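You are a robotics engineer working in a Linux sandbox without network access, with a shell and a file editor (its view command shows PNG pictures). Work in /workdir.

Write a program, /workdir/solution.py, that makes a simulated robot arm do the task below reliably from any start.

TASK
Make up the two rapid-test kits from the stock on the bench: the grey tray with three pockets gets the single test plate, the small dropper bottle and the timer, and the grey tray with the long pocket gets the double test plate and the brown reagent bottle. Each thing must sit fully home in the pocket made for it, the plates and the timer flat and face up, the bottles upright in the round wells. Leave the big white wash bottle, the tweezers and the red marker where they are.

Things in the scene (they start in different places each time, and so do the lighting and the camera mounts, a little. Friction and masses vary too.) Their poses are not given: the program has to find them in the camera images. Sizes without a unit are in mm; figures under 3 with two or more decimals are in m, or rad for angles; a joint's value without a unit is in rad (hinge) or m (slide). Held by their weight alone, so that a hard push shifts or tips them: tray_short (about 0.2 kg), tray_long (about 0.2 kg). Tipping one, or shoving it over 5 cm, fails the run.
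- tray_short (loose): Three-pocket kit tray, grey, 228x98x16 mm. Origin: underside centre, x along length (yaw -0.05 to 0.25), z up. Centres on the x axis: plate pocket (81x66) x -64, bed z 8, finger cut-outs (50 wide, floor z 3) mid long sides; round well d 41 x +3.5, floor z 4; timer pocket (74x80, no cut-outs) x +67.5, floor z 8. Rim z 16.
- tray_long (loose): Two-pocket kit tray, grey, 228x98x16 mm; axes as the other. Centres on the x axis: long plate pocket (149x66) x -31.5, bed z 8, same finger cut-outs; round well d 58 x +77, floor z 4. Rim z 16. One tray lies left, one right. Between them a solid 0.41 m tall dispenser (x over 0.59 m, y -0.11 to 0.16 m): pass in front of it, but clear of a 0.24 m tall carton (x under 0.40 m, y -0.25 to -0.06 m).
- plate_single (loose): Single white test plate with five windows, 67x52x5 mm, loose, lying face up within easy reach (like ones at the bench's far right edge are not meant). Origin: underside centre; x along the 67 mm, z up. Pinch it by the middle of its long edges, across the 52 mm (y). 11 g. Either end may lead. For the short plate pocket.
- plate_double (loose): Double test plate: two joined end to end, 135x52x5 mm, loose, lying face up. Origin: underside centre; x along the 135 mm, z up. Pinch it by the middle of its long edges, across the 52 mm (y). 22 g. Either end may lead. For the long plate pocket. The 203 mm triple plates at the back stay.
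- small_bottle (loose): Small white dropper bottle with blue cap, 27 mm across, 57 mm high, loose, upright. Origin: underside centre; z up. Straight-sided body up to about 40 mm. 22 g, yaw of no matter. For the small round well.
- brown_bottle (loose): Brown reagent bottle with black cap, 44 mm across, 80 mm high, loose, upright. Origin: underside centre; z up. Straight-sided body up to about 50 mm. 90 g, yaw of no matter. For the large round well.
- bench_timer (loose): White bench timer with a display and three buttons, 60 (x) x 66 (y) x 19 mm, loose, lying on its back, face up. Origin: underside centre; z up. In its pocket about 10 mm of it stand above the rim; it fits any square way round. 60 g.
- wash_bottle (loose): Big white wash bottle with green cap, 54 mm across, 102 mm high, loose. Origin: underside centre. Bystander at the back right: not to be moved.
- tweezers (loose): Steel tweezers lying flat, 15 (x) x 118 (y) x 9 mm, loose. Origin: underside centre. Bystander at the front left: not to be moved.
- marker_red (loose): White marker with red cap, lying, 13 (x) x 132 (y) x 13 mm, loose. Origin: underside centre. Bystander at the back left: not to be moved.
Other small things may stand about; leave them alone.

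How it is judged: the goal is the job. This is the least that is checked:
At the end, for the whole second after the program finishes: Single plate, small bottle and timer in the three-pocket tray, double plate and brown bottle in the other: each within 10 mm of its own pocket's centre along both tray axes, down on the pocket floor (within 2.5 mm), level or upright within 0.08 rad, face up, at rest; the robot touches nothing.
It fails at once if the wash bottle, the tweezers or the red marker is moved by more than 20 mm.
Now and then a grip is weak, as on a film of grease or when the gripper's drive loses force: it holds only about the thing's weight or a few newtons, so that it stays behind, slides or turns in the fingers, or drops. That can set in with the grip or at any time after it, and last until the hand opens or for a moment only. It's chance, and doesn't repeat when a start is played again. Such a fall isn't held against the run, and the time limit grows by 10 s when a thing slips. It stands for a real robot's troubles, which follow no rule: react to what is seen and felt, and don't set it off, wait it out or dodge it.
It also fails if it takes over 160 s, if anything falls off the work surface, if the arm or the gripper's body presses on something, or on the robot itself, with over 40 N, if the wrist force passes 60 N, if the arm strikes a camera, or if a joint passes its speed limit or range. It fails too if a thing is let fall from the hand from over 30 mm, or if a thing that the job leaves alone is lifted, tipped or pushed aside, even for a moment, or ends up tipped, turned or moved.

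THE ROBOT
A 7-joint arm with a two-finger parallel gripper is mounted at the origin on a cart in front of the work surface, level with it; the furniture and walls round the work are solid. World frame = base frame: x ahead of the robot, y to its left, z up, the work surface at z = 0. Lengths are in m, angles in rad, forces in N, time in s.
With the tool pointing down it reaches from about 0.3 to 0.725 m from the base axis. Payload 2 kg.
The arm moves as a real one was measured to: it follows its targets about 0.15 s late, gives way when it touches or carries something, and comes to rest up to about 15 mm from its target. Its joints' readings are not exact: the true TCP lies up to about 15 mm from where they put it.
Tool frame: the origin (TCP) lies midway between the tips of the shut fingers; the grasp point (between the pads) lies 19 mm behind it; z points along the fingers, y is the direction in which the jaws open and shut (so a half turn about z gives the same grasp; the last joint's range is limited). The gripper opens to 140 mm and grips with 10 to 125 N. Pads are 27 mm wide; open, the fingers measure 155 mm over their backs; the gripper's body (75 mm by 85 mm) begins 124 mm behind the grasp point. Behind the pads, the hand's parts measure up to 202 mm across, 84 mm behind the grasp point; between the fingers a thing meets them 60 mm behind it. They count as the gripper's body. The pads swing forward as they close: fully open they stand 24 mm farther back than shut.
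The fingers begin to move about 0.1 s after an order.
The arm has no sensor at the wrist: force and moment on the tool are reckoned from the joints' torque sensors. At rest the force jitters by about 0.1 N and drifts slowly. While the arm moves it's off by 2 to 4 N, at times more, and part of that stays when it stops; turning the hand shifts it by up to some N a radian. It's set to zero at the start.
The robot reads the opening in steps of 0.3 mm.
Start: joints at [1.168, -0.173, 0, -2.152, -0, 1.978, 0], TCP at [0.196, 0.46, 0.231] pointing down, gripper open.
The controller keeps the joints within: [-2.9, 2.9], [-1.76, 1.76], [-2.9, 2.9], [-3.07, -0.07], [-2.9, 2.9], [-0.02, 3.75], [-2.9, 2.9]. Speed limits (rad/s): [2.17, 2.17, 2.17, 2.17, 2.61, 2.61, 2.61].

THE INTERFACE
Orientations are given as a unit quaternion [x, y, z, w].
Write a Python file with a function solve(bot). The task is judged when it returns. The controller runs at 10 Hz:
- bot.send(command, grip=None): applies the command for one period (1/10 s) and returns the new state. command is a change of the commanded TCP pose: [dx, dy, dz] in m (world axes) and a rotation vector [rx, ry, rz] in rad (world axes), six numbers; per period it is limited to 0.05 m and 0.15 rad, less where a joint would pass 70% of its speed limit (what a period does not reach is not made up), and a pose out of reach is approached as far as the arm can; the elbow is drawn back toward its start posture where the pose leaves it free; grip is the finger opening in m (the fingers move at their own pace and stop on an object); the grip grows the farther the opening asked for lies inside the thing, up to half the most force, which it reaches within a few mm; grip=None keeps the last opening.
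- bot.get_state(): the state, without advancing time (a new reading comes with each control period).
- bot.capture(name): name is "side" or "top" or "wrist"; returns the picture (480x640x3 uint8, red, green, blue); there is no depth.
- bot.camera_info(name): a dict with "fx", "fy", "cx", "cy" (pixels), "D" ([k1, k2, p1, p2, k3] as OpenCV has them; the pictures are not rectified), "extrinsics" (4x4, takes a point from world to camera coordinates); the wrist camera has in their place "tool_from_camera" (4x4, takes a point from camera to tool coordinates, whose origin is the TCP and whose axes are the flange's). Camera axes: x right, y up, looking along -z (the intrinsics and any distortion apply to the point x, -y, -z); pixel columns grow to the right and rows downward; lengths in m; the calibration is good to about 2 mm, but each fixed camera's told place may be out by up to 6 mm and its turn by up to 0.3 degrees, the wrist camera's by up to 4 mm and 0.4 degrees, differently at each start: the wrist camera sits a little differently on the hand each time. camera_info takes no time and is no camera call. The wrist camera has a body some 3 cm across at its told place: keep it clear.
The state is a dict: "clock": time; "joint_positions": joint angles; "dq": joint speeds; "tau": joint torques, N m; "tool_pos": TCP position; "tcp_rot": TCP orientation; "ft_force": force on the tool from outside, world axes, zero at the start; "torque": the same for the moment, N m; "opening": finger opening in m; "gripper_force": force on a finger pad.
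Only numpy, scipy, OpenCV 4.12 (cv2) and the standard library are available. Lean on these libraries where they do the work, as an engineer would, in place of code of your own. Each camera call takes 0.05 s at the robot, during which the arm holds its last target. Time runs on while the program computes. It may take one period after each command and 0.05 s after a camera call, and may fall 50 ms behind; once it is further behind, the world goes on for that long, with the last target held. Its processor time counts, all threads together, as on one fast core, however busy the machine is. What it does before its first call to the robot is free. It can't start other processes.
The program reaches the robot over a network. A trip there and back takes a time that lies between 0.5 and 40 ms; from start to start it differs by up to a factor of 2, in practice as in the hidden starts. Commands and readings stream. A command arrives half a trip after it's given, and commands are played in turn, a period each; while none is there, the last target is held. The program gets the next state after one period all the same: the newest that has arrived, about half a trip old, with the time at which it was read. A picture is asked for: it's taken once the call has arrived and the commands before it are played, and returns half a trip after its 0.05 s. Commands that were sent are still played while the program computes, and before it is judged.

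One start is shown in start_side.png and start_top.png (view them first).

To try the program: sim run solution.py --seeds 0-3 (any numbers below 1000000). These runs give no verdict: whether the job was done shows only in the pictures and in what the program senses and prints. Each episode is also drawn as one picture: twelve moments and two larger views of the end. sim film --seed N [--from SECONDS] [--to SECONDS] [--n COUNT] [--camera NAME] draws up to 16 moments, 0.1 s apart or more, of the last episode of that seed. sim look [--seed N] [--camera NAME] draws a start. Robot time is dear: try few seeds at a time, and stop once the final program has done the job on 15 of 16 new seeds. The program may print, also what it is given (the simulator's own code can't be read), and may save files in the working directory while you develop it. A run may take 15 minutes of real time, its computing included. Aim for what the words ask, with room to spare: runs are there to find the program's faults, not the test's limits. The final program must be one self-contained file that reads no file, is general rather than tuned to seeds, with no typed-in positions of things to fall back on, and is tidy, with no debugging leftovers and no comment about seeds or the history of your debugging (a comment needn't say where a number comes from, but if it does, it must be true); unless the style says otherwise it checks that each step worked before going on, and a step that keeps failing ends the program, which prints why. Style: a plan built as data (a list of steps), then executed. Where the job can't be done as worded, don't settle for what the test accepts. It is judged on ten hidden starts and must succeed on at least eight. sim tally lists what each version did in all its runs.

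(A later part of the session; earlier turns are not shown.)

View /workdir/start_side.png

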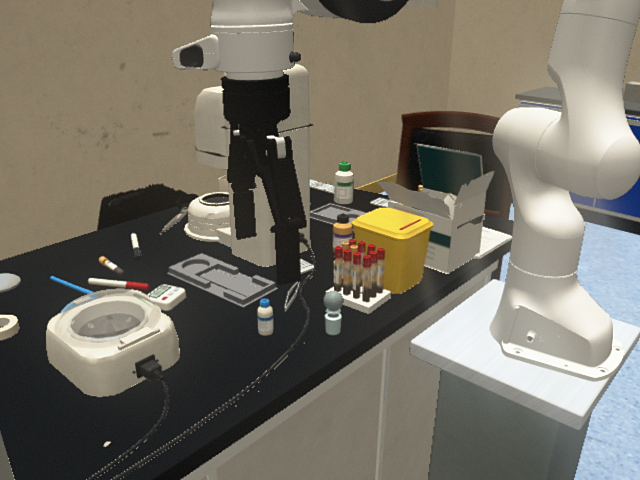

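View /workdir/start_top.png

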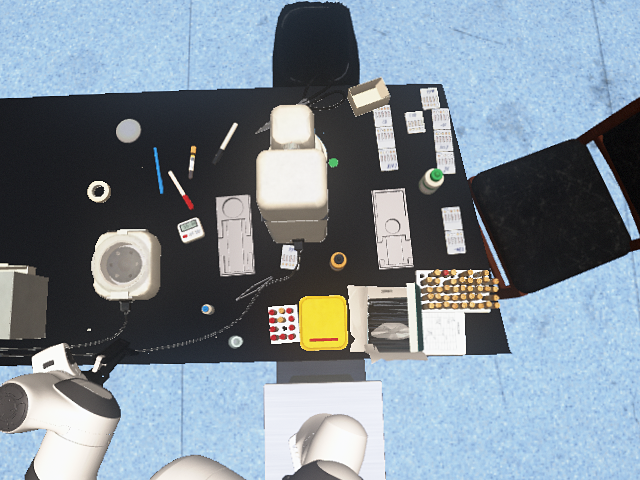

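```bash
cd /workdir; cat data/g1.txt data/g2.txt | head -150; wc -l dev/*.py
```

```bash
cd /workdir; cat dev/a_head.py dev/c_plan.py
```

```bash
cd /workdir; cat dev/d_arm.py dev/e_task.py
```

```bash
cd /workdir; cat dev/b_vision.py; cat dev/brief.sh dev/go.sh dev/ends.py
```

```text
seed 300: ran (96.17 s, 4.86 s of it while the program computed)
  peaks (forces smoothed over 0.04 s; joint_speed as a share of its limit): {'wrist_N': 16.3, 'joint_speed': 0.53}
  printed:
    brown bottle: in its pocket, 3 mm off centre
    timer: in its pocket, 2 mm off centre
    double plate: in its pocket, 0 mm off centre
    small bottle: in its pocket, 1 mm off centre
    single plate: in its pocket, 1 mm off centre
    Both kits are made up.
seed 301: ran (94.57 s, 4.62 s of it while the program computed)
  peaks (forces smoothed over 0.04 s; joint_speed as a share of its limit): {'wrist_N': 19.16, 'joint_speed': 0.52}
  printed:
    single plate: in its pocket, 2 mm off centre
    small bottle: in its pocket, 1 mm off centre
    timer: in its pocket, 1 mm off centre
    brown bottle: in its pocket, 5 mm off centre
    double plate: in its pocket, 0 mm off centre
    Both kits are made up.
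seed 302: ran (91.95 s, 4.97 s of it while the program computed)
  peaks (forces smoothed over 0.04 s; joint_speed as a share of its limit): {'wrist_N': 17.34, 'joint_speed': 0.62}
  printed:
    timer: in its pocket, 1 mm off centre
    small bottle: in its pocket, 2 mm off centre
    single plate: in its pocket, 2 mm off centre
    brown bottle: in its pocket, 0 mm off centre
    double plate: in its pocket, 0 mm off centre
    Both kits are made up.
seed 303: ran (90.21 s, 4.72 s of it while the program computed)
  peaks (forces smoothed over 0.04 s; joint_speed as a share of its limit): {'wrist_N': 15.39, 'joint_speed': 0.56}
  printed:
    brown bottle: in its pocket, 1 mm off centre
    single plate: in its pocket, 2 mm off centre
    double plate: in its pocket, 2 mm off centre
    small bottle: in its pocket, 2 mm off centre
    timer: in its pocket, 3 mm off centre
    Both kits are made up.
seed 304: ran (84.27 s, 3.96 s of it while the program computed)
  peaks (forces smoothed over 0.04 s; joint_speed as a share of its limit): {'wrist_N': 13.9, 'joint_speed': 0.42}
  printed:
    single plate: in its pocket, 1 mm off centre
    small bottle: in its pocket, 0 mm off centre
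    timer: in its pocket, 2 mm off centre
    brown bottle: in its pocket, 1 mm off centre
    double plate: in its pocket, 1 mm off centre
    Both kits are made up.
seed 305: ran (108.96 s, 5.01 s of it while the program computed)
  peaks (forces smoothed over 0.04 s; joint_speed as a share of its limit): {'wrist_N': 21.29, 'joint_speed': 0.6}
  printed:
    brown bottle: in its pocket, 1 mm off centre
    small bottle: in its pocket, 2 mm off centre
    timer: in its pocket, 2 mm off centre
    carry double plate: it slipped from the grip
    double plate: in its pocket, 1 mm off centre
    lift single plate: the grip has gone weak
    single plate: in its pocket, 1 mm off centre
    Both kits are made up.
seed 300 drawn, picture: /workdir/pics/film_60_300.png
seed 301 drawn, picture: /workdir/pics/film_60_301.png
seed 302 drawn, picture: /workdir/pics/film_60_302.png
seed 303 drawn, picture: /workdir/pics/film_60_303.png
seed 304 drawn, picture: /workdir/pics/film_60_304.png
seed 305 drawn, picture: /workdir/pics/film_60_305.png
6 run
seed 306: ran (93.57 s, 4.38 s of it while the program computed)
  peaks (forces smoothed over 0.04 s; joint_speed as a share of its limit): {'wrist_N': 15.99, 'joint_speed': 0.7}
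  printed:
    timer: in its pocket, 1 mm off centre
    small bottle: in its pocket, 2 mm off centre
    single plate: in its pocket, 1 mm off centre
    brown bottle: in its pocket, 1 mm off centre
    double plate: in its pocket, 1 mm off centre
    Both kits are made up.
seed 307: ran (99.23 s, 4.13 s of it while the program computed)
  peaks (forces smoothed over 0.04 s; joint_speed as a share of its limit): {'wrist_N': 15.43, 'joint_speed': 0.63}
  printed:
    timer: in its pocket, 4 mm off centre
    single plate: in its pocket, 0 mm off centre
    small bottle: in its pocket, 1 mm off centre
    lift brown bottle: the grip has gone weak
    lift brown bottle: the grip has gone weak
    brown bottle: in its pocket, 3 mm off centre
    double plate: in its pocket, 2 mm off centre
    Both kits are made up.
seed 308: ran (90.65 s, 4.47 s of it while the program computed)
  peaks (forces smoothed over 0.04 s; joint_speed as a share of its limit): {'wrist_N': 13.25, 'joint_speed': 0.44}
  printed:
    brown bottle: in its pocket, 3 mm off centre
    timer: in its pocket, 2 mm off centre
    double plate: in its pocket, 0 mm off centre
    single plate: in its pocket, 1 mm off centre
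    small bottle: in its pocket, 3 mm off centre
    Both kits are made up.
seed 309: ran (84.98 s, 4.35 s of it while the program computed)
  peaks (forces smoothed over 0.04 s; joint_speed as a share of its limit): {'wrist_N': 14.94, 'joint_speed': 0.45}
  printed:
    brown bottle: in its pocket, 3 mm off centre
    double plate: in its pocket, 1 mm off centre
    timer: in its pocket, 1 mm off centre
    single plate: in its pocket, 1 mm off centre
    small bottle: in its pocket, 1 mm off centre
    Both kits are made up.
seed 310: ran (88.91 s, 4.33 s of it while the program computed)
  peaks (forces smoothed over 0.04 s; joint_speed as a share of its limit): {'wrist_N': 17.5, 'joint_speed': 0.54}
  printed:
    brown bottle: in its pocket, 2 mm off centre
    double plate: in its pocket, 1 mm off centre
    timer: in its pocket, 1 mm off centre
    lift small bottle: the grip has gone weak
    small bottle: in its pocket, 1 mm off centre
    single plate: in its pocket, 1 mm off centre
    Both kits are made up.
seed 306 drawn, picture: /workdir/pics/film_65_306.png
seed 307 drawn, picture: /workdir/pics/film_65_307.png
seed 308 drawn, picture: /workdir/pics/film_65_308.png
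seed 309 drawn, picture: /workdir/pics/film_65_309.png
seed 310 drawn, picture: /workdir/pics/film_65_310.png
5 run
seed 311: ran (85.03 s, 4.43 s of it while the program computed)
  peaks (forces smoothed over 0.04 s; joint_speed as a share of its limit): {'wrist_N': 17.25, 'joint_speed': 0.62}
  printed:
    single plate: in its pocket, 2 mm off centre
    timer: in its pocket, 1 mm off centre
    small bottle: in its pocket, 1 mm off centre
    brown bottle: in its pocket, 4 mm off centre
    double plate: in its pocket, 2 mm off centre
    Both kits are made up.
seed 312: ran (103.31 s, 4.74 s of it while the program computed)
  peaks (forces smoothed over 0.04 s; joint_speed as a share of its limit): {'wrist_N': 34.69, 'joint_speed': 0.42}
  printed:
    single plate: in its pocket, 0 mm off centre
    carry timer: the hand bumped into something
    timer: in its pocket, 2 mm off centre
    small bottle: in its pocket, 3 mm off centre
    brown bottle: in its pocket, 2 mm off centre
    double plate: in its pocket, 2 mm off centre
    Both kits are made up.
seed 313: ran (85.79 s, 4.43 s of it while the program computed)
  peaks (forces smoothed over 0.04 s; joint_speed as a share of its limit): {'wrist_N': 20.74, 'joint_speed': 0.66}
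  printed:
    single plate: in its pocket, 1 mm off centre
    timer: in its pocket, 0 mm off centre
    brown bottle: in its pocket, 2 mm off centre
    double plate: in its pocket, 2 mm off centre
    small bottle: in its pocket, 1 mm off centre
    Both kits are made up.
seed 314: ran (84.06 s, 4.56 s of it while the program computed)
  peaks (forces smoothed over 0.04 s; joint_speed as a share of its limit): {'wrist_N': 12.89, 'joint_speed': 0.48}
  printed:
    brown bottle: in its pocket, 4 mm off centre
    double plate: in its pocket, 2 mm off centre
   177 dev/a_head.py
   270 dev/b_vision.py
   112 dev/c_plan.py
  1055 dev/cur.py
    98 dev/d_arm.py
   391 dev/e_task.py
     7 dev/ed.py
     6 dev/ends.py
  1070 dev/full.py
  1053 dev/old.py
    24 dev/ortho.py
     8 dev/p0.py
    39 dev/p1.py
    35 dev/p2.py
    31 dev/p3.py
    30 dev/show.py
    26 dev/t1.py
    14 dev/t10.py
    14 dev/t11.py
    19 dev/t12.py
    33 dev/t2.py
    16 dev/t3.py
    22 dev/t4.py
    22 dev/t5.py
    41 dev/t6.py
    20 dev/t7.py
    22 dev/t8.py
    14 dev/t9.py
    29 dev/v1.py
     7 dev/v2.py
   421 dev/vis.py
    18 dev/y_fault.py
    22 dev/z_log.py
  5166 total
```

```text
"""Make up the two rapid-test kits.

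The top camera finds the trays and the stock roughly. The wrist camera, calibrated on the
fingertips, measures each thing before the grip, in the hand and in its pocket. Heights are
felt by touch. Poses are 4x4 matrices, lengths are in m and angles in rad.
"""
from collections import Counter, deque, namedtuple
from copy import deepcopy
from dataclasses import dataclass
from itertools import combinations, permutations, product

import cv2
import numpy as np
from scipy.ndimage import gaussian_filter1d, map_coordinates, maximum_filter1d
from scipy.optimize import least_squares
from scipy.spatial.distance import cdist
from scipy.spatial.transform import Rotation

cv2.setNumThreads(1)


class StepFailed(Exception):
    """A step did not have the effect it should."""


# ---------------------------------------------------------------- geometry

def pose(xyz=(0, 0, 0), yaw=0.0, pitch=0.0):
    T = np.eye(4)
    T[:3, :3] = Rotation.from_euler("ZY", [yaw, pitch]).as_matrix()
    T[:3, 3] = xyz
    return T


def apply(T, points):
    return np.asarray(points) @ T[:3, :3].T + T[:3, 3]


def moved(T, change):
    """T shifted by change[:3] and turned about its own origin by change[3:], in world axes."""
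    out = T.copy()
    out[:3, 3] += change[:3]
    out[:3, :3] = Rotation.from_rotvec(change[3:]).as_matrix() @ T[:3, :3]
    return out


def difference(A, B):
    """The change that moves A to B."""
    return np.r_[B[:3, 3] - A[:3, 3], Rotation.from_matrix(B[:3, :3] @ A[:3, :3].T).as_rotvec()]


def raised(T, height):
    return pose((0, 0, height)) @ T


def yaw_of(T):
    return np.arctan2(T[1, 0], T[0, 0])


def half_turn_wrap(angle):
    return (angle + np.pi / 2) % np.pi - np.pi / 2


def rounded_outline(length, width, radius):
    quarter = np.linspace(0, np.pi / 2, 7)
    corner = [length / 2 - radius, width / 2 - radius] + radius * np.c_[np.cos(quarter), np.sin(quarter)]
    return np.vstack([corner, corner[::-1] * [-1, 1], -corner, corner[::-1] * [1, -1]])


# ---------------------------------------------------------------- the things

@dataclass(frozen=True)
class Shape:
    name: str
    length: float
    width: float
    height: float
    body: float             # height of the straight sides
    corner: float           # radius of the outline's corners
    sections: tuple         # the silhouette's (height, inset from the outline), from the bottom up
    tip: float = 0.0        # the fingertips grip this far above the underside
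    colour: str = ""        # what tells it from the others

    @property
    def is_bottle(self):
        return self.height > self.length

    def outline(self, inset=0.0):
        return rounded_outline(self.length - 2 * inset, self.width - 2 * inset, max(self.corner - inset, 0))

    @property
    def solid(self):
        return np.vstack([np.insert(self.outline(inset), 2, z, axis=1) for z, inset in self.sections])


PLATE_SECTIONS = (0, 0), (0.005, 0)
TRAY = Shape("tray", 0.228, 0.098, 0.016, 0.016, 0.0, ((0, 0.0003), (0.002, 0.0003), (0.016, 0.002)))
DOUBLE = Shape("double plate", 0.135, 0.052, 0.005, 0.005, 0.003, PLATE_SECTIONS, 0.0003)
SINGLE = Shape("single plate", 0.067, 0.052, 0.005, 0.005, 0.003, PLATE_SECTIONS, 0.0003)
TIMER = Shape("timer", 0.060, 0.064, 0.019, 0.015, 0.009, ((0.001, 0), (0.014, 0)), 0.0095, "red")
SMALL = Shape("small bottle", 0.027, 0.027, 0.057, 0.040, 0.0135, ((0, 0), (0.041, 0), (0.057, 0.0055)), 0.017, "blue")
BROWN = Shape("brown bottle", 0.044, 0.044, 0.080, 0.056, 0.022, ((0, 0), (0.060, 0), (0.079, 0.008)), 0.022, "orange")

Pocket = namedtuple("Pocket", "tray x floor")
POCKETS = {
    DOUBLE: Pocket("long", -0.0315, 0.008),
    BROWN: Pocket("long", 0.077, 0.004),
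    TIMER: Pocket("short", 0.0675, 0.008),
    SMALL: Pocket("short", 0.0035, 0.004),
    SINGLE: Pocket("short", -0.064, 0.008),
}
PLAY = 0.007                # between a thing and its pocket's walls

Block = namedtuple("Block", "x y yaw half_x half_y top weight")


def zone(x0, x1, y0, y1, top, weight=1.0):
    return Block((x0 + x1) / 2, (y0 + y1) / 2, 0.0, (x1 - x0) / 2, (y1 - y0) / 2, top, weight)


# The bench's fixed equipment, to keep out of. The weight says how much coming near it counts.
EQUIPMENT = [
    zone(0.590, 0.90, -0.025, 0.135, 0.41),         # the dispenser's column
    zone(0.590, 0.90, -0.110, 0.160, 0.41, 0.01),   # the whole space given for the dispenser
    zone(0.540, 0.60, -0.015, 0.130, 0.41, 0.03),   # its front cover, as the cameras see it
    zone(0.200, 0.40, -0.250, -0.060, 0.24),        # carton
    zone(0.230, 0.38, -0.060, 0.140, 0.13),         # sharps box and tube rack
    zone(0.210, 0.445, -0.470, -0.250, 0.10),       # large tube rack
    zone(0.380, 0.58, 0.450, 0.620, 0.08),          # centrifuge
    zone(0.360, 0.44, 0.120, 0.230, 0.01, 0.3),     # front left, with the tweezers
    zone(0.240, 0.29, 0.210, 0.260, 0.08),          # glass dropper
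    zone(0.655, 0.75, -0.360, -0.275, 0.105),       # back right corner, with the wash bottle
]
SOLID_EQUIPMENT = [block for block in EQUIPMENT if block.weight == 1]


def distances(points, blocks):
    """Distance of each point from each block (negative inside), shaped (..., blocks)."""
    x, y, yaw, half_x, half_y, top, _ = np.array(blocks, np.float32).T
    points = np.asarray(points, np.float32)
    dx, dy = points[..., :1] - x, points[..., 1:2] - y
    a = np.abs(dx * np.cos(yaw) + dy * np.sin(yaw)) - half_x
    b = np.abs(dy * np.cos(yaw) - dx * np.sin(yaw)) - half_y
    c = points[..., 2:] - top
    outside = np.sqrt(np.maximum(a, 0) ** 2 + np.maximum(b, 0) ** 2 + np.maximum(c, 0) ** 2)
    return outside + np.minimum(np.maximum(np.maximum(a, b), c), 0)


# ---------------------------------------------------------------- the hand

DOWN = np.diag([1.0, -1.0, -1.0, 1.0])      # tool axes when it points down; also camera to OpenCV axes
PAD_HALF_WIDTH, PAD_LENGTH = 0.013, 0.065
PAD_FACES = 0.0009, 0.0079                  # a pad's inner and outer face, beyond half the opening read


def setback(opening):
    """How far the fingertips stand behind the TCP: they swing on links 0.1 m long."""
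    shut = -0.049
    return 0.1 * (np.cos(shut) - np.sqrt(1 - (opening / 0.2 + np.sin(shut)) ** 2))


def pads(opening, length=PAD_LENGTH):
    """The corners of the two pads, in tool coordinates."""
    corners = np.array(list(product((-PAD_HALF_WIDTH, PAD_HALF_WIDTH),
                                    opening / 2 + np.array(PAD_FACES),
                                    (-setback(opening), -setback(opening) - length))))
    return [corners, corners * [1, -1, 1]]


def linkages(opening):
    """Corners around the links behind each pad, in tool coordinates."""
    y, z = opening / 2, -setback(opening)
    section = [(y + 0.002, z - 0.066), (y + 0.028, z - 0.07), (y + 0.028, z - 0.085),
               (0.008, -0.16), (0.05, -0.16)]
    corners = np.array([(x, *yz) for x in (-0.018, 0.018) for yz in section])
    return [corners, corners * [1, -1, 1]]


# ---------------------------------------------------------------- grips and routes

MARGIN = 0.025              # room wanted round the hand and what it holds
LEANS = (-0.06, 0.0, 0.06, 0.12, 0.18, 0.24)
CAMERA_RADIUS = 0.017
DETOUR_SCALE = np.array([1, 1, 1, 0, 0, 0.05]) / 0.03
Grip = namedtuple("Grip", "source_yaw lean pocket_yaw")


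def hand_spheres(opening, camera):
    """Spheres (x, y, z, radius), in tool coordinates, that fill the hand and the wrist."""
    y, z = opening / 2, -setback(opening)
    finger = np.array([(0, y, z - 0.012, 0.012), (0, y, z - 0.04, 0.013), (0, y + 0.012, z - 0.072, 0.02),
                       (0, 0.043 + 0.54 * y, -0.103, 0.02), (0, 0.043 + 0.2 * y, -0.135, 0.02)])
    wrist = [(0, 0, -0.17, 0.042), (0, 0, -0.215, 0.042), (0, 0, -0.27, 0.046), (0, 0, -0.32, 0.046),
             (0, 0, -0.38, 0.05), (0.05, 0.05, -0.27, 0.02), (*camera[:3, 3], CAMERA_RADIUS)]
    return np.vstack([finger, finger * [1, -1, 1, 1], wrist])


def load_spheres(shape, in_hand):
    """Points round the underside of a held thing, in tool coordinates."""
    outline = np.unique(shape.outline()[np.r_[0:28:7, 3:28:7, 6:28:7]], axis=0)
    edge = np.vstack([outline, outline * [0.5, 1], outline * [0, 1], outline * [1, 0]])
    return np.insert(apply(in_hand, np.insert(np.unique(edge, axis=0), 2, 0, axis=1)), 3, 0, axis=1)


def crowding(tools, spheres, blocks):
    """For each tool pose, how far the spheres and the forearm's end reach into the blocks' margins."""
    tools = np.asarray(tools)
    centres = np.einsum("nij,sj->nsi", tools[:, :3, :3], spheres[:, :3]) + tools[:, None, :3, 3]
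    wrist = tools[:, :3, 3] - 0.351 * tools[:, :3, 2]
    outward = wrist * [1, 1, 0] / np.linalg.norm(wrist[:, :2], axis=1, keepdims=True)
    forearm = wrist - 0.088 * outward + 0.08 * np.cross([0, 0, 1], outward)
    centres = np.concatenate([centres, forearm[:, None]], axis=1)
    gaps = (distances(centres, blocks) - np.r_[spheres[:, 3], 0.052].astype(np.float32)[:, None]).min(axis=1)
    return (np.maximum(1 - gaps / MARGIN, 0) ** 2) @ [block.weight for block in blocks]


def grip_pose(shape, lean):
    """The tool's pose in the thing's frame while it is held, with the wrist leaning back by `lean`."""
    tip = shape.tip + PAD_HALF_WIDTH * abs(np.sin(lean))
    forward = max((shape.tip + shape.body) / 2 - tip, 0) * np.tan(lean)
    return pose((forward, 0, tip), pitch=-lean) @ DOWN @ pose((0, 0, setback(shape.width)))


def between_jaws(tool, T):
    """The pose in tool coordinates of a thing gripped at T; the jaws centre it as they close."""
    in_hand = np.linalg.inv(tool) @ T
    in_hand[1, 3] = 0
    return in_hand


def approach_opening(shape):
    return shape.width + 0.022


def hover_height(shape):
    """How far above its grip the hand is clear of the thing."""
    return max(shape.height + 0.025 - shape.tip, 0.045)


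def choose_grip(shape, source, pocket, blocks, camera):
    """The hand's yaw at the stock, its lean, and its yaw at the pocket, for the most room at both."""
    spheres = hand_spheres(approach_opening(shape), camera)
    ends = []
    for place in (source, pocket):
        if shape.is_bottle:
            yaws = np.arange(-0.6, 0.61, 0.15)
        else:
            yaws = [yaw for yaw in yaw_of(place) + np.pi * np.arange(-1, 2) if abs(yaw) < 1.9]
        cost = np.array([crowding([pose(place[:3, 3], yaw) @ grip_pose(shape, lean) for yaw in yaws], spheres, blocks)
                         for lean in LEANS]) + 0.05 * np.square(yaws)
        ends.append((cost.min(axis=1), np.take(yaws, cost.argmin(axis=1))))
    (source_cost, source_yaws), (pocket_cost, pocket_yaws) = ends
    best = np.argmin(source_cost + pocket_cost + (2 if shape.is_bottle else 5) * np.square(LEANS))
    return Grip(source_yaws[best], LEANS[best], pocket_yaws[best])


def route(start, end, spheres, blocks, height_cost):
    """A short, low and clear way from `start` to `end`, as changes to `start`.

    At stations along the level line through the lower end the hand may draw back, rise and
    turn; dynamic programming picks the cheapest chain of such detours.
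    """
    whole = difference(start, end)
    count = max(int(np.linalg.norm(whole[:2]) / 0.03), 2)
    line = np.outer(np.arange(count + 1) / count, whole)
    line[:, 2] = min(whole[2], 0)
    detours = np.array([(dx, 0, dz, 0, 0, turn) for dx, dz, turn in product(
        np.arange(-0.125, 0.04, 0.0125), np.arange(0, 0.15, 0.015), (-0.5, -0.25, 0))])
    first, last = -line[:1], whole - line[-1:]

    def effort(before, after):
        return 0.1 * cdist(before * DETOUR_SCALE, after * DETOUR_SCALE, "sqeuclidean")

    turns, between = Rotation.from_rotvec(detours[:, 3:]).as_matrix(), effort(detours, detours)
    arriving, came_from = effort(first, detours), []
    for change in line[1:-1]:
        station = moved(start, change)
        tools = np.tile(station, (len(detours), 1, 1))
        tools[:, :3, :3] = turns @ station[:3, :3]
        tools[:, :3, 3] += detours[:, :3]
        near = [block for block, gap in zip(blocks, distances(station[:3, 3] * [1, 1, 0], blocks)) if gap < 0.25]
        came_from.append(arriving.argmin(axis=0))
        total = arriving.min(axis=0) + height_cost * detours[:, 2] + (4 * crowding(tools, spheres, near) if near else 0)
        arriving = total[:, None] + between
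    chain = [np.argmin(total + effort(detours, last)[:, 0])]
    for earlier in came_from[:0:-1]:
        chain.insert(0, earlier[chain[0]])
    return line + np.vstack([first, detours[chain], last])
```

```text

# ---------------------------------------------------------------- the arm

PERIOD = 0.1
GAIN = 0.22                                 # share of the tracking error made up each period
DAMPING = 1.7                               # weight of the error's change, against the error itself
BUMP_FORCE = 22.0


class Arm:
    """Smooth moves that make up for the arm's lag and friction, and stop at a bump."""

    def __init__(self, bot):
        self.bot = bot
        self.state = bot.get_state()
        self.goals = deque([self.pose] * 3, maxlen=3)
        self.error = np.zeros(6)
        self.watch = None                   # called after each period; may raise StepFailed

    @property
    def pose(self):
        T = pose(self.state["tool_pos"])
        T[:3, :3] = Rotation.from_quat(self.state["tcp_rot"]).as_matrix()
        return T

    @property
    def goal(self):
        return self.goals[-1]

    @property
    def opening(self):
        return self.state["opening"]

    def step(self, goal, grip=None, gain=GAIN):
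        """One period toward `goal`. In contact the gain is 0, so that no force is wound up."""
        limit = np.repeat([0.008, 0.04], 3)
        error = np.clip(difference(self.pose, self.goals[0]), -limit, limit)    # it follows two periods late
        correction = gain * (error + DAMPING * (error - self.error))
        self.state = self.bot.send(difference(self.goal, goal) + correction, grip)
        self.error = error
        self.goals.append(goal)
        if self.watch:
            self.watch()

    def hold(self, periods, grip=None, gain=GAIN):
        for _ in range(periods):
            self.step(self.goal, grip, gain)

    def follow(self, changes, speed, grip=None):
        """Pass through the changes to the present goal, starting and stopping gently."""
        start, limit = self.goal, max(BUMP_FORCE, np.linalg.norm(self.state["ft_force"]) + 8)
        steps = np.diff(changes, axis=0)
        times = np.r_[0, np.cumsum(np.hypot(np.linalg.norm(steps[:, :3], axis=1) / speed,
                                            np.linalg.norm(steps[:, 3:], axis=1) / 0.8))]
        count = int(times[-1] / PERIOD) + 2
        ramp = 2 if count < 9 else 3
        clock = np.pad(np.linspace(0, times[-1], count), ramp, mode="edge")
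        path = np.column_stack([np.interp(clock, times, column) for column in np.transpose(changes)])
        for change in gaussian_filter1d(path, ramp / 2, axis=0, mode="nearest", radius=ramp)[1:]:
            self.step(moved(start, change), grip)
            if np.linalg.norm(self.state["ft_force"]) > limit:
                self.back_off()
                raise StepFailed("the hand bumped into something")

    def move(self, target, speed, grip=None):
        self.follow([np.zeros(6), difference(self.goal, target)], speed, grip)

    def back_off(self):
        force = self.state["ft_force"]
        self.step(moved(self.pose, np.r_[0.01 * force / np.linalg.norm(force), 0, 0, 0]), gain=0)
        self.hold(3, gain=0)

    def settle(self, tolerance=0.003):
        """Wait, for a while at most, until the tool rests near its goal."""
        for _ in range(15):
            before = self.pose
            self.hold(1)
            error = difference(self.pose, self.goal) * [1, 1, 1, 0.1, 0.1, 0.1]
            if np.abs(error).max() < tolerance and np.abs(difference(before, self.pose)[:3]).max() < 0.0008:
                return

    def feel_down(self, floor, speed=0.028):
        """Sink in a straight line until something pushes back, or to `floor`. Returns whether it did."""
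        forces = [self.state["ft_force"][2]]
        while self.pose[2, 3] > floor:
            before = self.pose[2, 3]
            self.step(raised(self.goal, -speed * PERIOD))
            push = self.state["ft_force"][2] - np.median(forces[-8:])
            stalled = len(forces) > 3 and before - self.pose[2, 3] < 0.4 * speed * PERIOD
            if push > 12 or (stalled and push > 4) or self.pose[2, 3] - self.goal[2, 3] > 0.02:
                return True
            forces.append(self.state["ft_force"][2])
        return False

    def at_height(self, height):
        """The present goal, at another height."""
        return raised(self.goal, height - self.goal[2, 3])


# ---------------------------------------------------------------- the job

LOOK_OPENING = 0.10
SQUEEZE = 0.016             # a grip asks for this much less than the thing's width
FIRM_GRIP = 25.0            # pad force in N
SLIP_PIXELS = 4.5
TRAVEL_SPEED, CARRY_SPEED, BOTTLE_SPEED = 0.35, 0.2, 0.15
LIFT = 0.02                 # things are carried this low where the way is clear
APPROACH = 0.04             # the straight way down into a pocket
ATTEMPTS = 5


@dataclass
class Load:
    """A thing in the hand."""
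    shape: Shape
    in_hand: np.ndarray     # its pose in tool coordinates
    picked_at: np.ndarray   # the tool's pose when it was gripped
    sure_height: bool       # not so if it was taken off a tray, or has slid
    opening: float
    look: HeldLook


class Kitter:
    """What is known of the bench, and the actions that the plan is made of."""

    def __init__(self, bot):
        self.bot = bot
        self.arm = Arm(bot)
        self.parking = self.arm.pose
        self.wrist = bot.camera_info("wrist")
        self.camera = self.calibrate_wrist()
        self.trays, self.things = survey(self.top_view())
        self.bench = 0.0                # the bench's height, as last felt
        self.found_in = None            # the view in which the present thing was measured
        self.grip = None
        self.load = None
        self.felt_home = False          # whether the last thing was felt to reach its pocket's floor
        self.measured_trays = set()     # those that the wrist camera has seen
        self.lost = set()               # things to look for with the top camera
        self.home = set()

    # -- seeing

    def calibrate_wrist(self):
        """The wrist camera's pose on the tool, corrected so that the fingertips appear where they are."""
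        told = np.asarray(self.wrist["tool_from_camera"])
        view = View(self.bot.capture("wrist"), self.wrist, told)
        shift, share = fit(view, pads(self.arm.opening, 0.03), np.eye(4), [0.004, 0.004, 0.004, 0, 0, 0.01],
                           polarity=-1, spans=(14, 7, 3, 2))
        return np.linalg.inv(shift) @ told if share > 0.45 else told

    def top_view(self):
        info = self.bot.camera_info("top")
        return View(self.bot.capture("top"), info, np.linalg.inv(info["extrinsics"]))

    def wrist_view(self):
        image = self.bot.capture("wrist")
        self.arm.state = self.bot.get_state()
        tool, opening = self.arm.pose, self.arm.opening
        return View(image, self.wrist, tool @ self.camera,
                    [apply(tool, part) for part in pads(opening) + linkages(opening)])

    def measure(self, view, shape, guess, radius, turn):
        """The pose of a level thing within `radius` and `turn` of `guess`, or None if it is not there."""
        on_tray = shape is not TRAY and self.on_tray(guess)
        if on_tray:
            view = deepcopy(view)
            for tray in self.trays.values():
                if np.linalg.norm(tray[:2, 3] - guess[:2, 3]) < TRAY.length:
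                    view.hide_outline(apply(tray, TRAY.solid), 13)
        polarity, spans, z_spread = (0, (4, 2.5), 0.002) if on_tray else (1, (12, 5, 2.5), 0.008)
        yaws = yaw_of(guess) + np.arange(-turn, turn + 0.001, 0.003 / shape.length)
        centre, base = guess[:2, 3], guess[2, 3]
        rough, score = search(view, shape, centre - radius, centre + radius, base, yaws, cell=0.0015)
        starts = [view.at_level(rough, base + dz) for dz in (0, -z_spread, z_spread)]
        spread = [0.004, 0.004, z_spread, 0, 0, 0 if shape.is_bottle else 0.05]
        found, share = max((fit(view, [shape.solid], start, spread, polarity, spans) for start in starts),
                           key=lambda result: result[1])
        LOG("measure", shape.name + " s%.2f" % score, share, found, guess, view, shape)
        return found if share > 0.55 and score > 0.2 else None

    def measure_tray(self, view, name):
        tray = self.measure(view, TRAY, self.trays[name], radius=0.04, turn=0.06)
        if tray is None:
            raise StepFailed(f"the wrist camera does not find the {name} tray")
        self.trays[name] = tray
        self.measured_trays.add(name)

    def pocket(self, shape):
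        pocket = POCKETS[shape]
        return self.trays[pocket.tray] @ pose((pocket.x, 0, pocket.floor))

    def on_tray(self, T):
        return distances(T[:3, 3] * [1, 1, 0], [footprint(TRAY, tray) for tray in self.trays.values()]).min() < 0

    def ground(self, T):
        """Roughly the height at which a thing at this place rests."""
        return self.bench + 0.01 * self.on_tray(T)

    def overhang(self, shape):
        """How far the thing's outline reaches beyond that of one centred in its pocket."""
        offset = np.linalg.inv(self.pocket(shape)) @ self.things[shape]
        if shape.is_bottle:
            return np.linalg.norm(offset[:2, 3])
        outline = apply(offset, np.insert(shape.outline(), 2, 0, axis=1))[:, :2]
        return (np.abs(outline) - [shape.length / 2, shape.width / 2]).max()

    def confirm_home(self, view, shape, tolerance):
        """Whether the thing is seen within its pocket, face up; if so it is done with."""
        overhang = self.overhang(shape)
        if overhang < tolerance and (shape.is_bottle or print_share(view, shape, self.things[shape]) > 0.01):
            self.home.add(shape)
            print(f"{shape.name}: in its pocket, {1000 * overhang:.0f} mm off centre")
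        return shape in self.home

    # -- moving

    def blocks(self, but=None):
        return (EQUIPMENT + [footprint(TRAY, tray) for tray in self.trays.values()]
                + [footprint(shape, T) for shape, T in self.things.items() if shape is not but])

    def loaded_spheres(self):
        shape = self.load.shape
        return np.vstack([hand_spheres(shape.width, self.camera), load_spheres(shape, self.load.in_hand)])

    def travel(self, target):
        """Go to `target` by a clear way: lower and slower with a load."""
        if self.load:
            way = route(self.arm.goal, target, self.loaded_spheres(), self.blocks(self.load.shape), height_cost=2)
            self.arm.follow(way, BOTTLE_SPEED if self.load.shape.is_bottle else CARRY_SPEED)
        else:
            way = route(self.arm.goal, target, hand_spheres(LOOK_OPENING, self.camera), self.blocks(), height_cost=0)
            self.arm.follow(way, TRAVEL_SPEED)

    def seat_pose(self, shape):
        """The tool pose that sets the held thing into its pocket."""
        pocket, yaw = self.pocket(shape), self.grip.pocket_yaw
        if not shape.is_bottle:
            yaw += half_turn_wrap(yaw_of(pocket) - yaw)
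        return pose(pocket[:3, 3], yaw) @ np.linalg.inv(self.load.in_hand)

    def lookout(self, shape):
        """A tool pose over the tray from which the wrist camera sees its near end and both sides."""
        back = max(POCKETS[shape].x + 0.005, 0) * self.pocket(shape)[:3, 0]
        low = pose(-back) @ raised(self.seat_pose(shape), APPROACH)
        heights = np.arange(0, 0.1, 0.01)
        cost = crowding([raised(low, height) for height in heights], self.loaded_spheres(), self.blocks(shape))
        return raised(low, heights[np.argmin(cost + 6 * heights)])

    # -- holding

    def room_below(self):
        """Whether the load can be set down on bare bench below the hand, and be gripped again there."""
        arm, load = self.arm, self.load
        if np.linalg.norm(difference(arm.goal, load.picked_at)[:2]) < 0.01:
            return True
        spheres = np.vstack([hand_spheres(approach_opening(load.shape), self.camera), self.loaded_spheres()])
        return crowding([arm.at_height(load.picked_at[2, 3])], spheres, self.blocks(load.shape))[0] < 0.4

    def watch_grip(self):
        if self.arm.opening < self.load.opening - 0.003:
            raise StepFailed("it slipped from the grip")
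        if self.arm.state["gripper_force"] < FIRM_GRIP and self.room_below():
            raise StepFailed("the grip has gone weak")

    def check_grip(self, over_tray):
        """Fail if the load has moved in the fingers. Returns the wrist view.

        A bottle that has slid over its tray still hangs upright, and its well is the nearest safe place.
        """
        view, load = self.wrist_view(), self.load
        shift = load.look.shift(view)
        LOG("in hand", self.load.shape.name, float(shift), self.arm.state["gripper_force"], view)
        if shift > SLIP_PIXELS:
            if not (over_tray and load.shape.is_bottle):
                raise StepFailed("it has moved in the fingers")
            load.sure_height = False
        return view

    def release(self, shape):
        """Let go where the hand is, and rise clear of the thing."""
        arm = self.arm
        arm.watch, self.load = None, None
        arm.step(arm.at_height(arm.pose[2, 3] - 0.002), gain=0)
        arm.hold(1, shape.width + 0.004, gain=0)
        arm.hold(3, shape.width + 0.016, gain=0)
        arm.move(raised(arm.goal, hover_height(shape)), 0.15)

    # -- the actions

    def find(self, shape):
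        """Hover over the thing and measure where it is."""
        if shape in self.lost:
            self.park()
            others = [footprint(other, T) for other, T in self.things.items() if other is not shape]
            self.things[shape] = locate(self.top_view(), shape, SOLID_EQUIPMENT + others)
            self.lost.remove(shape)
        rough = self.things[shape]
        self.grip = choose_grip(shape, rough, self.pocket(shape), self.blocks(shape), self.camera)
        guess = pose((*rough[:2, 3], self.ground(rough)), self.grip.source_yaw)
        self.travel(raised(guess @ grip_pose(shape, self.grip.lean), hover_height(shape)))
        self.arm.hold(2, LOOK_OPENING)
        self.arm.settle()
        view = self.wrist_view()
        if self.on_tray(rough):
            self.measure_tray(view, min(self.trays, key=lambda name: abs(self.trays[name][1, 3] - rough[1, 3])))
        found = self.measure(view, shape, guess, radius=0.045, turn=0.4)
        if found is None:
            self.lost.add(shape)
            raise StepFailed("the wrist camera does not find it")
        self.things[shape], self.found_in = found, view
        self.confirm_home(view, shape, PLAY - 0.001)        # one that was dropped may have fallen in

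    def grasp(self, shape):
        """Lower the fingers round the thing, by feel where they can reach the bench, and close them."""
        arm, thing, yaw = self.arm, self.things[shape], self.grip.source_yaw
        if not shape.is_bottle:
            yaw += half_turn_wrap(yaw_of(thing) - yaw)
        rest, opening, from_bench = pose(thing[:3, 3], yaw), approach_opening(shape), not self.on_tray(thing)
        target = rest @ grip_pose(shape, self.grip.lean)
        arm.move(raised(target, arm.goal[2, 3] - target[2, 3]), 0.1, opening)
        if shape.is_bottle:
            arm.move(raised(target, 0.02), 0.08)
        if shape is BROWN:      # too tall for the fingertips to reach the bench beside it
            arm.move(target, 0.035)
            arm.hold(1)
        else:
            swing = setback(opening) - setback(shape.width)
            if not arm.feel_down(target[2, 3] - shape.tip - 0.025):
                raise StepFailed("the fingers find no bench beside it")
            touch = arm.pose[2, 3]
            height = touch + swing + shape.tip
            if from_bench and height > target[2, 3] + 0.01:
                raise StepFailed("the hand is stopped above the bench")
            if from_bench:
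                self.bench = rest[2, 3] + height - target[2, 3]
                rest = self.found_in.at_level(rest, self.bench)
            else:
                height = max(touch + swing, target[2, 3])
            LOG("touch", height - target[2, 3], difference(target, arm.pose))
            arm.step(arm.at_height(touch + swing), gain=0)
            arm.hold(2, gain=0)
            if height > touch + swing + 0.002:
                arm.move(arm.at_height(height), 0.05)
                arm.hold(2)
        arm.hold(1, shape.width + 0.006, gain=0)
        arm.hold(3, shape.width - SQUEEZE, gain=0)
        LOG("closed", arm.opening, arm.state["gripper_force"], difference(target, arm.pose))
        if not -0.011 < arm.opening - shape.width < 0.003 or arm.state["gripper_force"] < FIRM_GRIP:
            self.release(shape)
            raise StepFailed("the fingers have no firm hold of it")
        view = self.wrist_view()
        in_hand = between_jaws(arm.pose, rest)
        self.load = Load(shape, in_hand, arm.pose, from_bench, arm.opening, HeldLook(view, shape, arm.pose @ in_hand))
        LOG("in hand", shape.name, 0.0, arm.state["gripper_force"], view)
        arm.watch = self.watch_grip

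    def lift(self, shape):
        """Raise the thing off the bench and see that it came along."""
        self.arm.move(raised(self.arm.goal, LIFT), 0.1)
        self.arm.hold(2)
        self.check_grip(over_tray=False)

    def carry(self, shape):
        """Bring the thing over its tray, and measure the tray and how a plate sits in the hand."""
        arm, load, pocket = self.arm, self.load, POCKETS[shape]
        if pocket.x > 0.02 and pocket.tray in self.measured_trays:
            self.travel(raised(self.seat_pose(shape), APPROACH))    # the lookout would be over a filled pocket
            return
        self.travel(self.lookout(shape))
        arm.settle()
        view, held = self.check_grip(over_tray=True), arm.pose @ load.in_hand
        past_load = deepcopy(view)
        past_load.hide(apply(held, shape.solid))
        self.measure_tray(past_load, pocket.tray)
        seen = self.measure(view, shape, held, radius=0.01, turn=0.1) if shape in (SINGLE, DOUBLE) else None
        if seen is not None:
            load.in_hand = np.linalg.inv(arm.pose) @ moved(held, difference(held, seen) * [1, 1, 0, 0, 0, 1])

    def insert(self, shape):
        """Lower the thing into its pocket until it is felt to stand on the floor, and let go."""
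        arm, load, pocket = self.arm, self.load, POCKETS[shape]
        if shape is BROWN and load.sure_height:     # the bench was not felt beside it, but the tray shows its height
            rest = self.found_in.at_level(load.picked_at @ load.in_hand, self.trays[pocket.tray][2, 3])
            load.in_hand = between_jaws(load.picked_at, rest)
        seat, depth = self.seat_pose(shape), TRAY.height - pocket.floor
        if np.linalg.norm(difference(arm.goal, seat)[:2]) > 0.03:
            self.travel(raised(seat, APPROACH))
        else:
            arm.move(raised(seat, max(arm.goal[2, 3] - seat[2, 3], APPROACH)), 0.1)
            if arm.goal[2, 3] - seat[2, 3] > APPROACH + 0.005:
                arm.move(raised(seat, APPROACH), 0.1)
        arm.hold(2)
        self.check_grip(over_tray=True)
        arm.feel_down(seat[2, 3] - 0.008)
        by_sight = arm.pose[2, 3] - seat[2, 3]
        by_rise = arm.pose[2, 3] - load.picked_at[2, 3] - pocket.floor
        self.felt_home = load.sure_height and 0.25 * by_sight + 0.75 * by_rise < 0.6 * depth
        LOG("seat", self.felt_home, by_sight, by_rise, difference(seat, arm.pose))
        if load.sure_height and not self.felt_home:
            raise StepFailed("it stands on the pocket's rim")
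        self.things[shape] = arm.pose @ load.in_hand
        self.release(shape)

    def inspect(self, shape):
        """Check that the thing lies in its pocket."""
        self.arm.hold(3, approach_opening(shape))
        view = self.wrist_view()
        found = self.measure(view, shape, self.pocket(shape), radius=0.02, turn=0.15)
        if found is None:
            raise StepFailed("it is not seen in its pocket")
        self.things[shape] = found
        LOG("overhang", self.overhang(shape))
        if not self.confirm_home(view, shape, PLAY + (0.001 if self.felt_home else -0.001)):
            raise StepFailed("it does not lie right in its pocket")

    def park(self, _=None):
        """Go back to the start pose, out of the top camera's way."""
        self.travel(self.parking)
        self.arm.hold(2, LOOK_OPENING)

    def recover(self):
        """Leave the hand empty and clear. What is still held is set down here, or else where it lay."""
        arm, load = self.arm, self.load
        arm.watch = None
        self.measured_trays.clear()
        if load is None:
            if arm.goal[2, 3] < 0.1:
                arm.move(raised(arm.goal, 0.04), 0.1)
            return
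        where = arm.pose @ load.in_hand
        arm.hold(2)
        LOG("recover", self.wrist_view())
        if arm.state["gripper_force"] > 1 or arm.opening > load.shape.width - SQUEEZE + 0.002:
            if not self.room_below():
                arm.move(raised(arm.goal, 0.025), 0.1)
                self.travel(raised(load.picked_at, 0.05))
                arm.hold(2)
            arm.feel_down(load.picked_at[2, 3] - 0.004)
            where = arm.pose @ load.in_hand
        self.things[load.shape] = pose((*where[:2, 3], self.ground(where)), yaw_of(where))
        self.release(load.shape)


Step = namedtuple("Step", "action shape")
ACTIONS = Kitter.find, Kitter.grasp, Kitter.lift, Kitter.carry, Kitter.insert, Kitter.inspect


def make_plan(kitter):
    """The steps, in the order that has the least carried over other things, above all over loose stock."""
    def in_the_way(shape, place):
        right, left = sorted((kitter.things[shape][1, 3], kitter.pocket(shape)[1, 3]))
        return right - 0.03 < place[1, 3] < left + 0.03 and place[0, 3] < 0.6

    costs = {(first, later): (in_the_way(first, kitter.things[later]) * (1 + 10 * later.height)
                              + in_the_way(later, kitter.pocket(first)) * first.height)
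             for first, later in permutations(POCKETS, 2)}
    order = min(permutations(POCKETS), key=lambda order: sum(costs[pair] for pair in combinations(order, 2)))
    return [Step(action, shape) for shape in order for action in ACTIONS] + [Step(Kitter.park, None)]


def execute(kitter, plan):
    """Run the steps in turn. After a failure the thing's steps begin again, a few times at most."""
    failures, index = Counter(), 0
    while index < len(plan):
        action, shape = plan[index]
        index += 1
        if shape in kitter.home:
            continue
        LOG("step", action.__name__, shape and shape.name, kitter.arm.state["clock"], kitter.grip)
        try:
            action(kitter, shape)
        except StepFailed as failure:
            report = f"{action.__name__} {shape.name if shape else 'the arm'}: {failure}"
            print(report)
            kitter.recover()
            failures[shape] += 1
            if failures[shape] == ATTEMPTS:
                raise StepFailed(f"{ATTEMPTS} attempts failed, the last at {report}") from None
            index = [step.shape for step in plan].index(shape)


def solve(bot):
    try:
        kitter = Kitter(bot)
        execute(kitter, make_plan(kitter))
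        print("Both kits are made up.")
    except StepFailed as failure:
        print(f"Stopped: {failure}")
```

```text

# ---------------------------------------------------------------- vision

class View:
    """A picture, with the camera's pose and the solids that stand in the way."""

    def __init__(self, image, info, camera, in_the_way=()):
        self.image = image
        self.K = np.array([[info["fx"], 0, info["cx"]], [0, info["fy"], info["cy"]], [0, 0, 1]])
        self.D = np.asarray(info["D"], float)
        self.from_world = np.linalg.inv(camera @ DOWN)
        self.clear = np.zeros(image.shape[:2], np.uint8)
        self.clear[4:-4, 4:-4] = 1
        for solid in in_the_way:
            self.hide(solid)

    def project(self, points):
        pixels, _ = cv2.projectPoints(apply(self.from_world, points), np.zeros(3), np.zeros(3), self.K, self.D)
        return pixels[:, 0]

    def at_level(self, T, z):
        """T moved along the line of sight to the height z."""
        sight = T[:3, 3] - np.linalg.inv(self.from_world)[:3, 3]
        return pose(sight * (z - T[2, 3]) / sight[2]) @ T

    def hull(self, solid):
        return cv2.convexHull(self.project(solid).round().astype(np.int32))

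    def hide(self, solid):
        cv2.fillConvexPoly(self.clear, self.hull(solid), 0)
        self.hide_outline(solid, 5)

    def hide_outline(self, solid, thickness):
        cv2.polylines(self.clear, [self.hull(solid)], True, 0, thickness)

    def sees(self, pixels):
        return map_coordinates(self.clear, pixels.T[::-1], order=0) > 0

    def plan_view(self, corner, size, cell):
        """The level plane from `corner` on, redrawn with columns along x and rows along y."""
        H = self.from_world[:3] @ np.array([[cell, 0, corner[0]], [0, cell, corner[1]],
                                            [0, 0, corner[2]], [0, 0, 1]])
        u, v = cv2.initUndistortRectifyMap(self.K, self.D, np.eye(3), np.linalg.inv(H), size, cv2.CV_32FC1)
        return (cv2.remap(self.image, u, v, cv2.INTER_LINEAR, borderMode=cv2.BORDER_REPLICATE).astype(np.float32),
                cv2.remap(self.clear, u, v, cv2.INTER_NEAREST))


def colour_map(image, colour):
    """How much each pixel is of the colour, from 0 to 1."""
    r, g, b = np.moveaxis(image, -1, 0)
    excess = {"red": r - np.maximum(g, b) - 0.5 * (g - b).clip(0),
              "blue": b - r,
              "orange": np.minimum(r - b, 3 * (g - b))}[colour]
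    return np.clip((excess / (image.max(axis=-1) + 40) - 0.12) / 0.18, 0, 1)


def ring(inner, outer, cell):
    """A kernel that averages over a ring."""
    n = int(0.04 / cell)
    radius = np.hypot(*np.mgrid[-n:n + 1, -n:n + 1]) * cell
    inside = ((radius >= inner) & (radius <= outer)).astype(np.float32)
    return inside / inside.sum()


def outline_scores(image, clear, shape, yaws, cell):
    """For each yaw and place, how much of the outline is a step from dark up to bright."""
    level = cv2.GaussianBlur(np.log(image.max(axis=2) + 20), (0, 0), 0.8)
    slope = np.dstack(np.gradient(level)[::-1])
    slope *= clear[..., None] / (np.linalg.norm(slope, axis=2, keepdims=True) + 0.02)
    n = int(np.hypot(shape.length, shape.width) / 2 / cell) + 3
    slope = cv2.copyMakeBorder(slope, n, n, n, n, cv2.BORDER_CONSTANT)
    scores = []
    for yaw in yaws:
        filled = np.zeros((2 * n + 1, 2 * n + 1), np.uint8)
        corners = shape.outline() @ pose(yaw=yaw)[:2, :2].T / cell + n
        cv2.fillConvexPoly(filled, (corners * 16).round().astype(np.int32), 255, shift=4)
        template = np.dstack(np.gradient(filled.astype(np.float32))[::-1])
        scores.append(cv2.matchTemplate(slope, template, cv2.TM_CCORR) / np.linalg.norm(template, axis=2).sum())
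    return np.array(scores)


def search(view, shape, low, high, base, yaws, taken=(), cell=0.002):
    """Best rough pose, and its score, of a thing whose centre lies between `low` and `high`."""
    rim = max(shape.length, shape.width) / 2 + 0.01
    level = base + (shape.height - 0.004 if shape is SMALL else shape.body)
    corner = np.r_[np.subtract(low, rim), level]
    size = tuple(((np.subtract(high, low) + 2 * rim) / cell).astype(int))
    image, clear = view.plan_view(corner, size, cell)
    if shape.is_bottle:
        kernel = (ring(0, 0.007, cell) - ring(0.013, 0.02, cell) if shape is SMALL else
                  ring(0.014, 0.021, cell) - ring(0, 0.007, cell) - ring(0.028, 0.036, cell))
        yaws, scores = [0.0], cv2.filter2D(colour_map(image, shape.colour), -1, kernel)[None]
    else:
        scores = outline_scores(image, clear, shape, yaws, cell)
        if shape in (TIMER, SINGLE):
            button = np.minimum(cv2.filter2D(colour_map(image, "red"), -1, ring(0, 0.028, cell)) / 0.012, 1)
            scores += 0.3 * (button - 1 if shape is TIMER else -button)
    xy = corner[:2] + np.dstack(np.meshgrid(range(size[0]), range(size[1]))) * cell
    allowed = (xy >= low).all(axis=2) & (xy <= high).all(axis=2)
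    if taken:
        allowed &= distances(np.insert(xy, 2, 0, axis=2), taken).min(axis=2) > 0.005
    scores[:, ~allowed] = -1
    k, row, column = np.unravel_index(scores.argmax(), scores.shape)
    return pose((*xy[row, column], base), yaws[k]), scores[k, row, column]


def silhouette(view, solids, T):
    """Visible points on the convex solids' silhouettes, with their outward normals in the picture."""
    points, normals = [], []
    for solid in solids:
        pixels = view.project(apply(T, solid))
        hull = cv2.convexHull(pixels.astype(np.float32), returnPoints=False).ravel()
        sides = np.roll(pixels[hull], -1, axis=0) - pixels[hull]
        lengths = np.linalg.norm(sides, axis=1) + 1e-9
        ends = np.cumsum(lengths)
        along = np.arange(1.0, ends[-1], 3.0)
        side = np.searchsorted(ends, along)
        back = ((ends[side] - along) / lengths[side])[:, None]
        points.append(back * solid[hull[side]] + (1 - back) * solid[np.roll(hull, -1)[side]])
        normals.append(sides[side, ::-1] * [1, -1] / lengths[side, None])
    points, normals = np.vstack(points), np.vstack(normals)
    seen = view.sees(view.project(apply(T, points)))
    return points[seen], normals[seen]


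def edge_offsets(view, pixels, normals, span, polarity):
    """Distance in pixels along each normal to the best edge within `span`; NaN if there is none.

    `polarity` is 1 for a thing brighter than its background, -1 for a darker one, 0 for any colour.
    """
    offsets = np.arange(-span - 8, span + 8.01, 0.5)
    line = (pixels[:, None] + offsets[:, None] * normals[:, None]).astype(np.float32)
    colours = cv2.remap(view.image, line, None, cv2.INTER_LINEAR).astype(np.float32)
    if polarity:
        profile = colours.max(axis=2)
        slope = -2 * polarity * gaussian_filter1d(profile, 1.5, axis=1, order=1)
        # The dark side must stay dark for some way, unlike a shadow line within the thing.
        dark = np.roll(maximum_filter1d(profile, 11, axis=1), -9 * polarity, axis=1)
        merit = slope / (dark + 20) * (dark < profile)
    else:
        slope = 2 * np.abs(gaussian_filter1d(colours, 1.5, axis=1, order=1)).max(axis=2)
        merit = np.sqrt(slope)
    before, here, after = slope[:, :-2], slope[:, 1:-1], slope[:, 2:]
    merit = (merit * np.exp(-0.5 * (offsets / span) ** 2) * (np.abs(offsets) <= span))[:, 1:-1]
    merit[(here <= before) | (here < after) | (here < 2)] = 0
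    best = np.arange(len(pixels)), merit.argmax(axis=1)
    fraction = 0.5 * (before[best] - after[best]) / np.minimum(before[best] - 2 * here[best] + after[best], -1e-6)
    return np.where(merit[best] > 0, offsets[1:-1][best[1]] + 0.5 * fraction, np.nan)


def fit(view, solids, guess, spread, polarity=1, spans=(9, 5, 2.5)):
    """Move the solids until their silhouettes lie on the picture's edges.

    `spread` is how far each of the six coordinates may be from the guess, 0 for a fixed one.
    Returns the pose and the share of the visible silhouette that lies on an edge.
    """
    free = np.diag(spread)[:, np.nonzero(spread)[0]]
    x, T = np.zeros(free.shape[1]), guess
    for span in spans:
        points, normals = silhouette(view, solids, T)
        if len(points) < 25:
            return T, 0.0
        pixels = view.project(apply(T, points))
        offsets = edge_offsets(view, pixels, normals, span, polarity)
        found = ~np.isnan(offsets)
        if found.sum() < 15:
            return T, 0.0
        edges = pixels + offsets[:, None] * normals

        def misses(x):
            now = view.project(apply(moved(guess, free @ x), points[found]))
            return ((now - edges[found]) * normals[found]).sum(axis=1)

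        x = least_squares(lambda x: np.r_[0.4 * np.arcsinh(misses(x) / 0.4), x], x, ftol=1e-4, max_nfev=15).x
        T = moved(guess, free @ x)
    return T, np.sum(np.abs(misses(x)) < 1.5) / len(points)


def well_contrast(view, tray, shape):
    """How strongly the rim of this bottle's well shows on the tray."""
    angles = np.linspace(0, 2 * np.pi, 48, endpoint=False)
    radii = shape.width / 2 + PLAY + np.linspace(-0.004, 0.004, 7)
    circles = np.stack([np.outer(radii, np.cos(angles)) + POCKETS[shape].x, np.outer(radii, np.sin(angles))], -1)
    pixels = view.project(apply(tray, np.insert(circles.reshape(-1, 2), 2, TRAY.height, axis=1)))
    samples = map_coordinates(view.image.max(axis=2), pixels.T[::-1], float, order=1).reshape(len(radii), -1)
    return np.median(np.ptp(samples, axis=0))


def print_share(view, shape, T):
    """The share of a flat thing's top that is printed on: none if it lies face down."""
    inside = np.zeros_like(view.clear)
    cv2.fillConvexPoly(inside, view.hull(apply(T, np.insert(shape.outline(0.005), 2, shape.body, axis=1))), 1)
    grey = view.image.min(axis=2)[inside > 0]
    return np.mean(grey < 0.85 * np.median(grey))


def markings(view):
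    """The picture's fine detail, with the lighting evened out."""
    grey = view.image.min(axis=2).astype(np.float32)
    detail = cv2.GaussianBlur(grey, (0, 0), 1) - cv2.GaussianBlur(grey, (0, 0), 4)
    return np.clip(128 + 50 * detail / np.sqrt(cv2.GaussianBlur(detail ** 2, (0, 0), 6) + 4), 0, 255).astype(np.uint8)


class HeldLook:
    """The markings of a thing in the hand, which stay put in the wrist picture unless it slips."""
    PATCH, REACH = 13, 16

    def __init__(self, view, shape, T):
        self.shape = shape
        inside = np.zeros_like(view.clear)
        cv2.fillConvexPoly(inside, view.hull(apply(T, shape.solid)), 1)
        inside = cv2.erode(inside & view.clear, np.ones((self.PATCH, self.PATCH), np.uint8))
        self.white = np.percentile(view.image.max(axis=2)[inside > 0], 80) if inside.any() else 255
        spots = cv2.goodFeaturesToTrack(view.image.min(axis=2), 30, 0.01, 5, mask=inside & self.uncovered(view))
        self.spots = [] if spots is None else spots[:, 0].astype(int).tolist()
        self.markings = markings(view)

    def uncovered(self, view):
        """Where no dark cord hangs in front of a white, flat thing."""
        if self.shape.is_bottle:
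            return np.ones_like(view.clear)
        bright = (view.image.max(axis=2) > 0.7 * self.white).astype(np.uint8)
        bright = cv2.morphologyEx(bright, cv2.MORPH_CLOSE, np.ones((6, 6)))
        return cv2.erode(bright, np.ones((self.PATCH + 4, self.PATCH + 4)))

    def shift(self, view):
        """How far, in pixels, the markings have moved; infinite if most of them are gone."""
        now, uncovered, shifts = markings(view), self.uncovered(view), []
        for spot in self.spots:
            if uncovered[spot[1], spot[0]]:
                match = cv2.matchTemplate(cv2.getRectSubPix(now, (self.PATCH + 2 * self.REACH,) * 2, spot),
                                          cv2.getRectSubPix(self.markings, (self.PATCH,) * 2, spot),
                                          cv2.TM_CCOEFF_NORMED)
                _, likeness, _, place = cv2.minMaxLoc(match)
                shifts.append(np.linalg.norm(np.subtract(place, self.REACH)) if likeness > 0.6 else np.inf)
        if len(shifts) < 0.2 * len(self.spots):
            return np.inf
        return np.median(shifts) if shifts else 0.0


def footprint(shape, T, weight=1.0):
    return Block(T[0, 3], T[1, 3], yaw_of(T), shape.length / 2, shape.width / 2, T[2, 3] + shape.height, weight)


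def locate(view, shape, taken):
    """Rough pose of a thing anywhere within reach, from the top camera."""
    turn = np.pi / 4 if shape is TIMER else np.pi / 2       # the timer fits any square way round
    yaws = np.arange(-turn, turn, 0.005 / shape.length)
    found, score = search(view, shape, (0.29, -0.48), (0.70, 0.48), 0, yaws, taken)
    if score < 0.4:
        raise StepFailed(f"the top camera does not show the {shape.name}")
    return found


def survey(view):
    """Rough poses of the two trays and of the stock, from the top camera."""
    sides = []
    for y0, y1 in ((0.05, 0.45), (-0.45, -0.05)):
        tray, score = search(view, TRAY, (0.4, y0), (0.7, y1), 0, np.arange(-0.12, 0.33, 0.025), SOLID_EQUIPMENT)
        if score < 0.4:
            raise StepFailed("the top camera does not show both trays")
        sides.append(fit(view, [TRAY.solid], tray, [0.005, 0.005, 0, 0, 0, 0.05], spans=(3, 2))[0])
    sides.sort(key=lambda tray: well_contrast(view, tray, BROWN) - well_contrast(view, tray, SMALL))
    trays, stock = dict(zip(("short", "long"), sides)), {}
    taken = SOLID_EQUIPMENT + [footprint(TRAY, tray) for tray in sides]
    for shape in POCKETS:
        stock[shape] = locate(view, shape, taken)
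        taken.append(footprint(shape, stock[shape]))
    return trays, stock

#!/bin/bash
for s in "$@"; do (dev/go1.sh $s > data/o$s.txt 2>&1); python3 - $s <<'P'
import sys,re
L=open(f'data/o{sys.argv[1]}.txt').read().split('\n'); out=[]
for l in L:
    t=l.strip()
    if re.match(r'[\d.]+ find',t): out.append('\n'+t)
    elif re.match(r'[\d.]+ grasp',t): out.append(t[t.index('['):])
    elif re.match(r'[\d.]+ (lift|carry|insert|inspect|park)',t) or not t or 'drawn' in t or t in('1 run','printed:'): pass
    elif t.startswith('measure'): out.append('M('+' '.join(re.search(r's(-?[\d.]+) q([\d.]+)',t).groups())+')')
    elif t.startswith('in hand'): out.append('h%.1f/%.0f'%tuple(map(float,t.split()[-2:])))
    elif t.startswith('touch'): out.append('T%.1f'%(1000*float(t.split()[1])))
    elif t.startswith('closed'): out.append('C%.1f'%(1000*float(t.split()[1])))
    elif t.startswith('seat'): out.append('seat %.1f %.1f'%tuple(1000*float(x) for x in t.split()[2:4]))
    elif t.startswith('overhang'): out.append('OV%.1f'%(1000*float(t.split()[1])))
    elif t.startswith('peaks'): out.append(t[t.index('{'):])
    else: out.append('\n** '+t)
print(' '.join(out))
P
done
#!/bin/bash
cd /workdir; cat dev/a_head.py dev/b_vision.py dev/c_plan.py dev/d_arm.py dev/e_task.py dev/z_log.py > dev/full.py
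for s in "$@"; do sim run dev/full.py --seeds $s; mv data/run_*.pkl data/r$s.pkl; done
import sys,glob,cv2,numpy as np
o=[]
for s in sys.argv[1:]:
    f=sorted(glob.glob(f'pics/film_*_{s}.png'),key=lambda f:int(f.split('_')[1]))[-1]; im=cv2.imread(f)[675:,600:]
    c=cv2.resize(im[130:300,140:440],None,fx=2.1,fy=2.1,interpolation=cv2.INTER_CUBIC); cv2.putText(c,s,(5,20),0,.7,(0,255,255),2); o.append(c)
o+=[o[0]*0]*(-len(o)%3); cv2.imwrite('pics/m.png',np.vstack([np.hstack(o[i:i+3]) for i in range(0,len(o),3)]))
```

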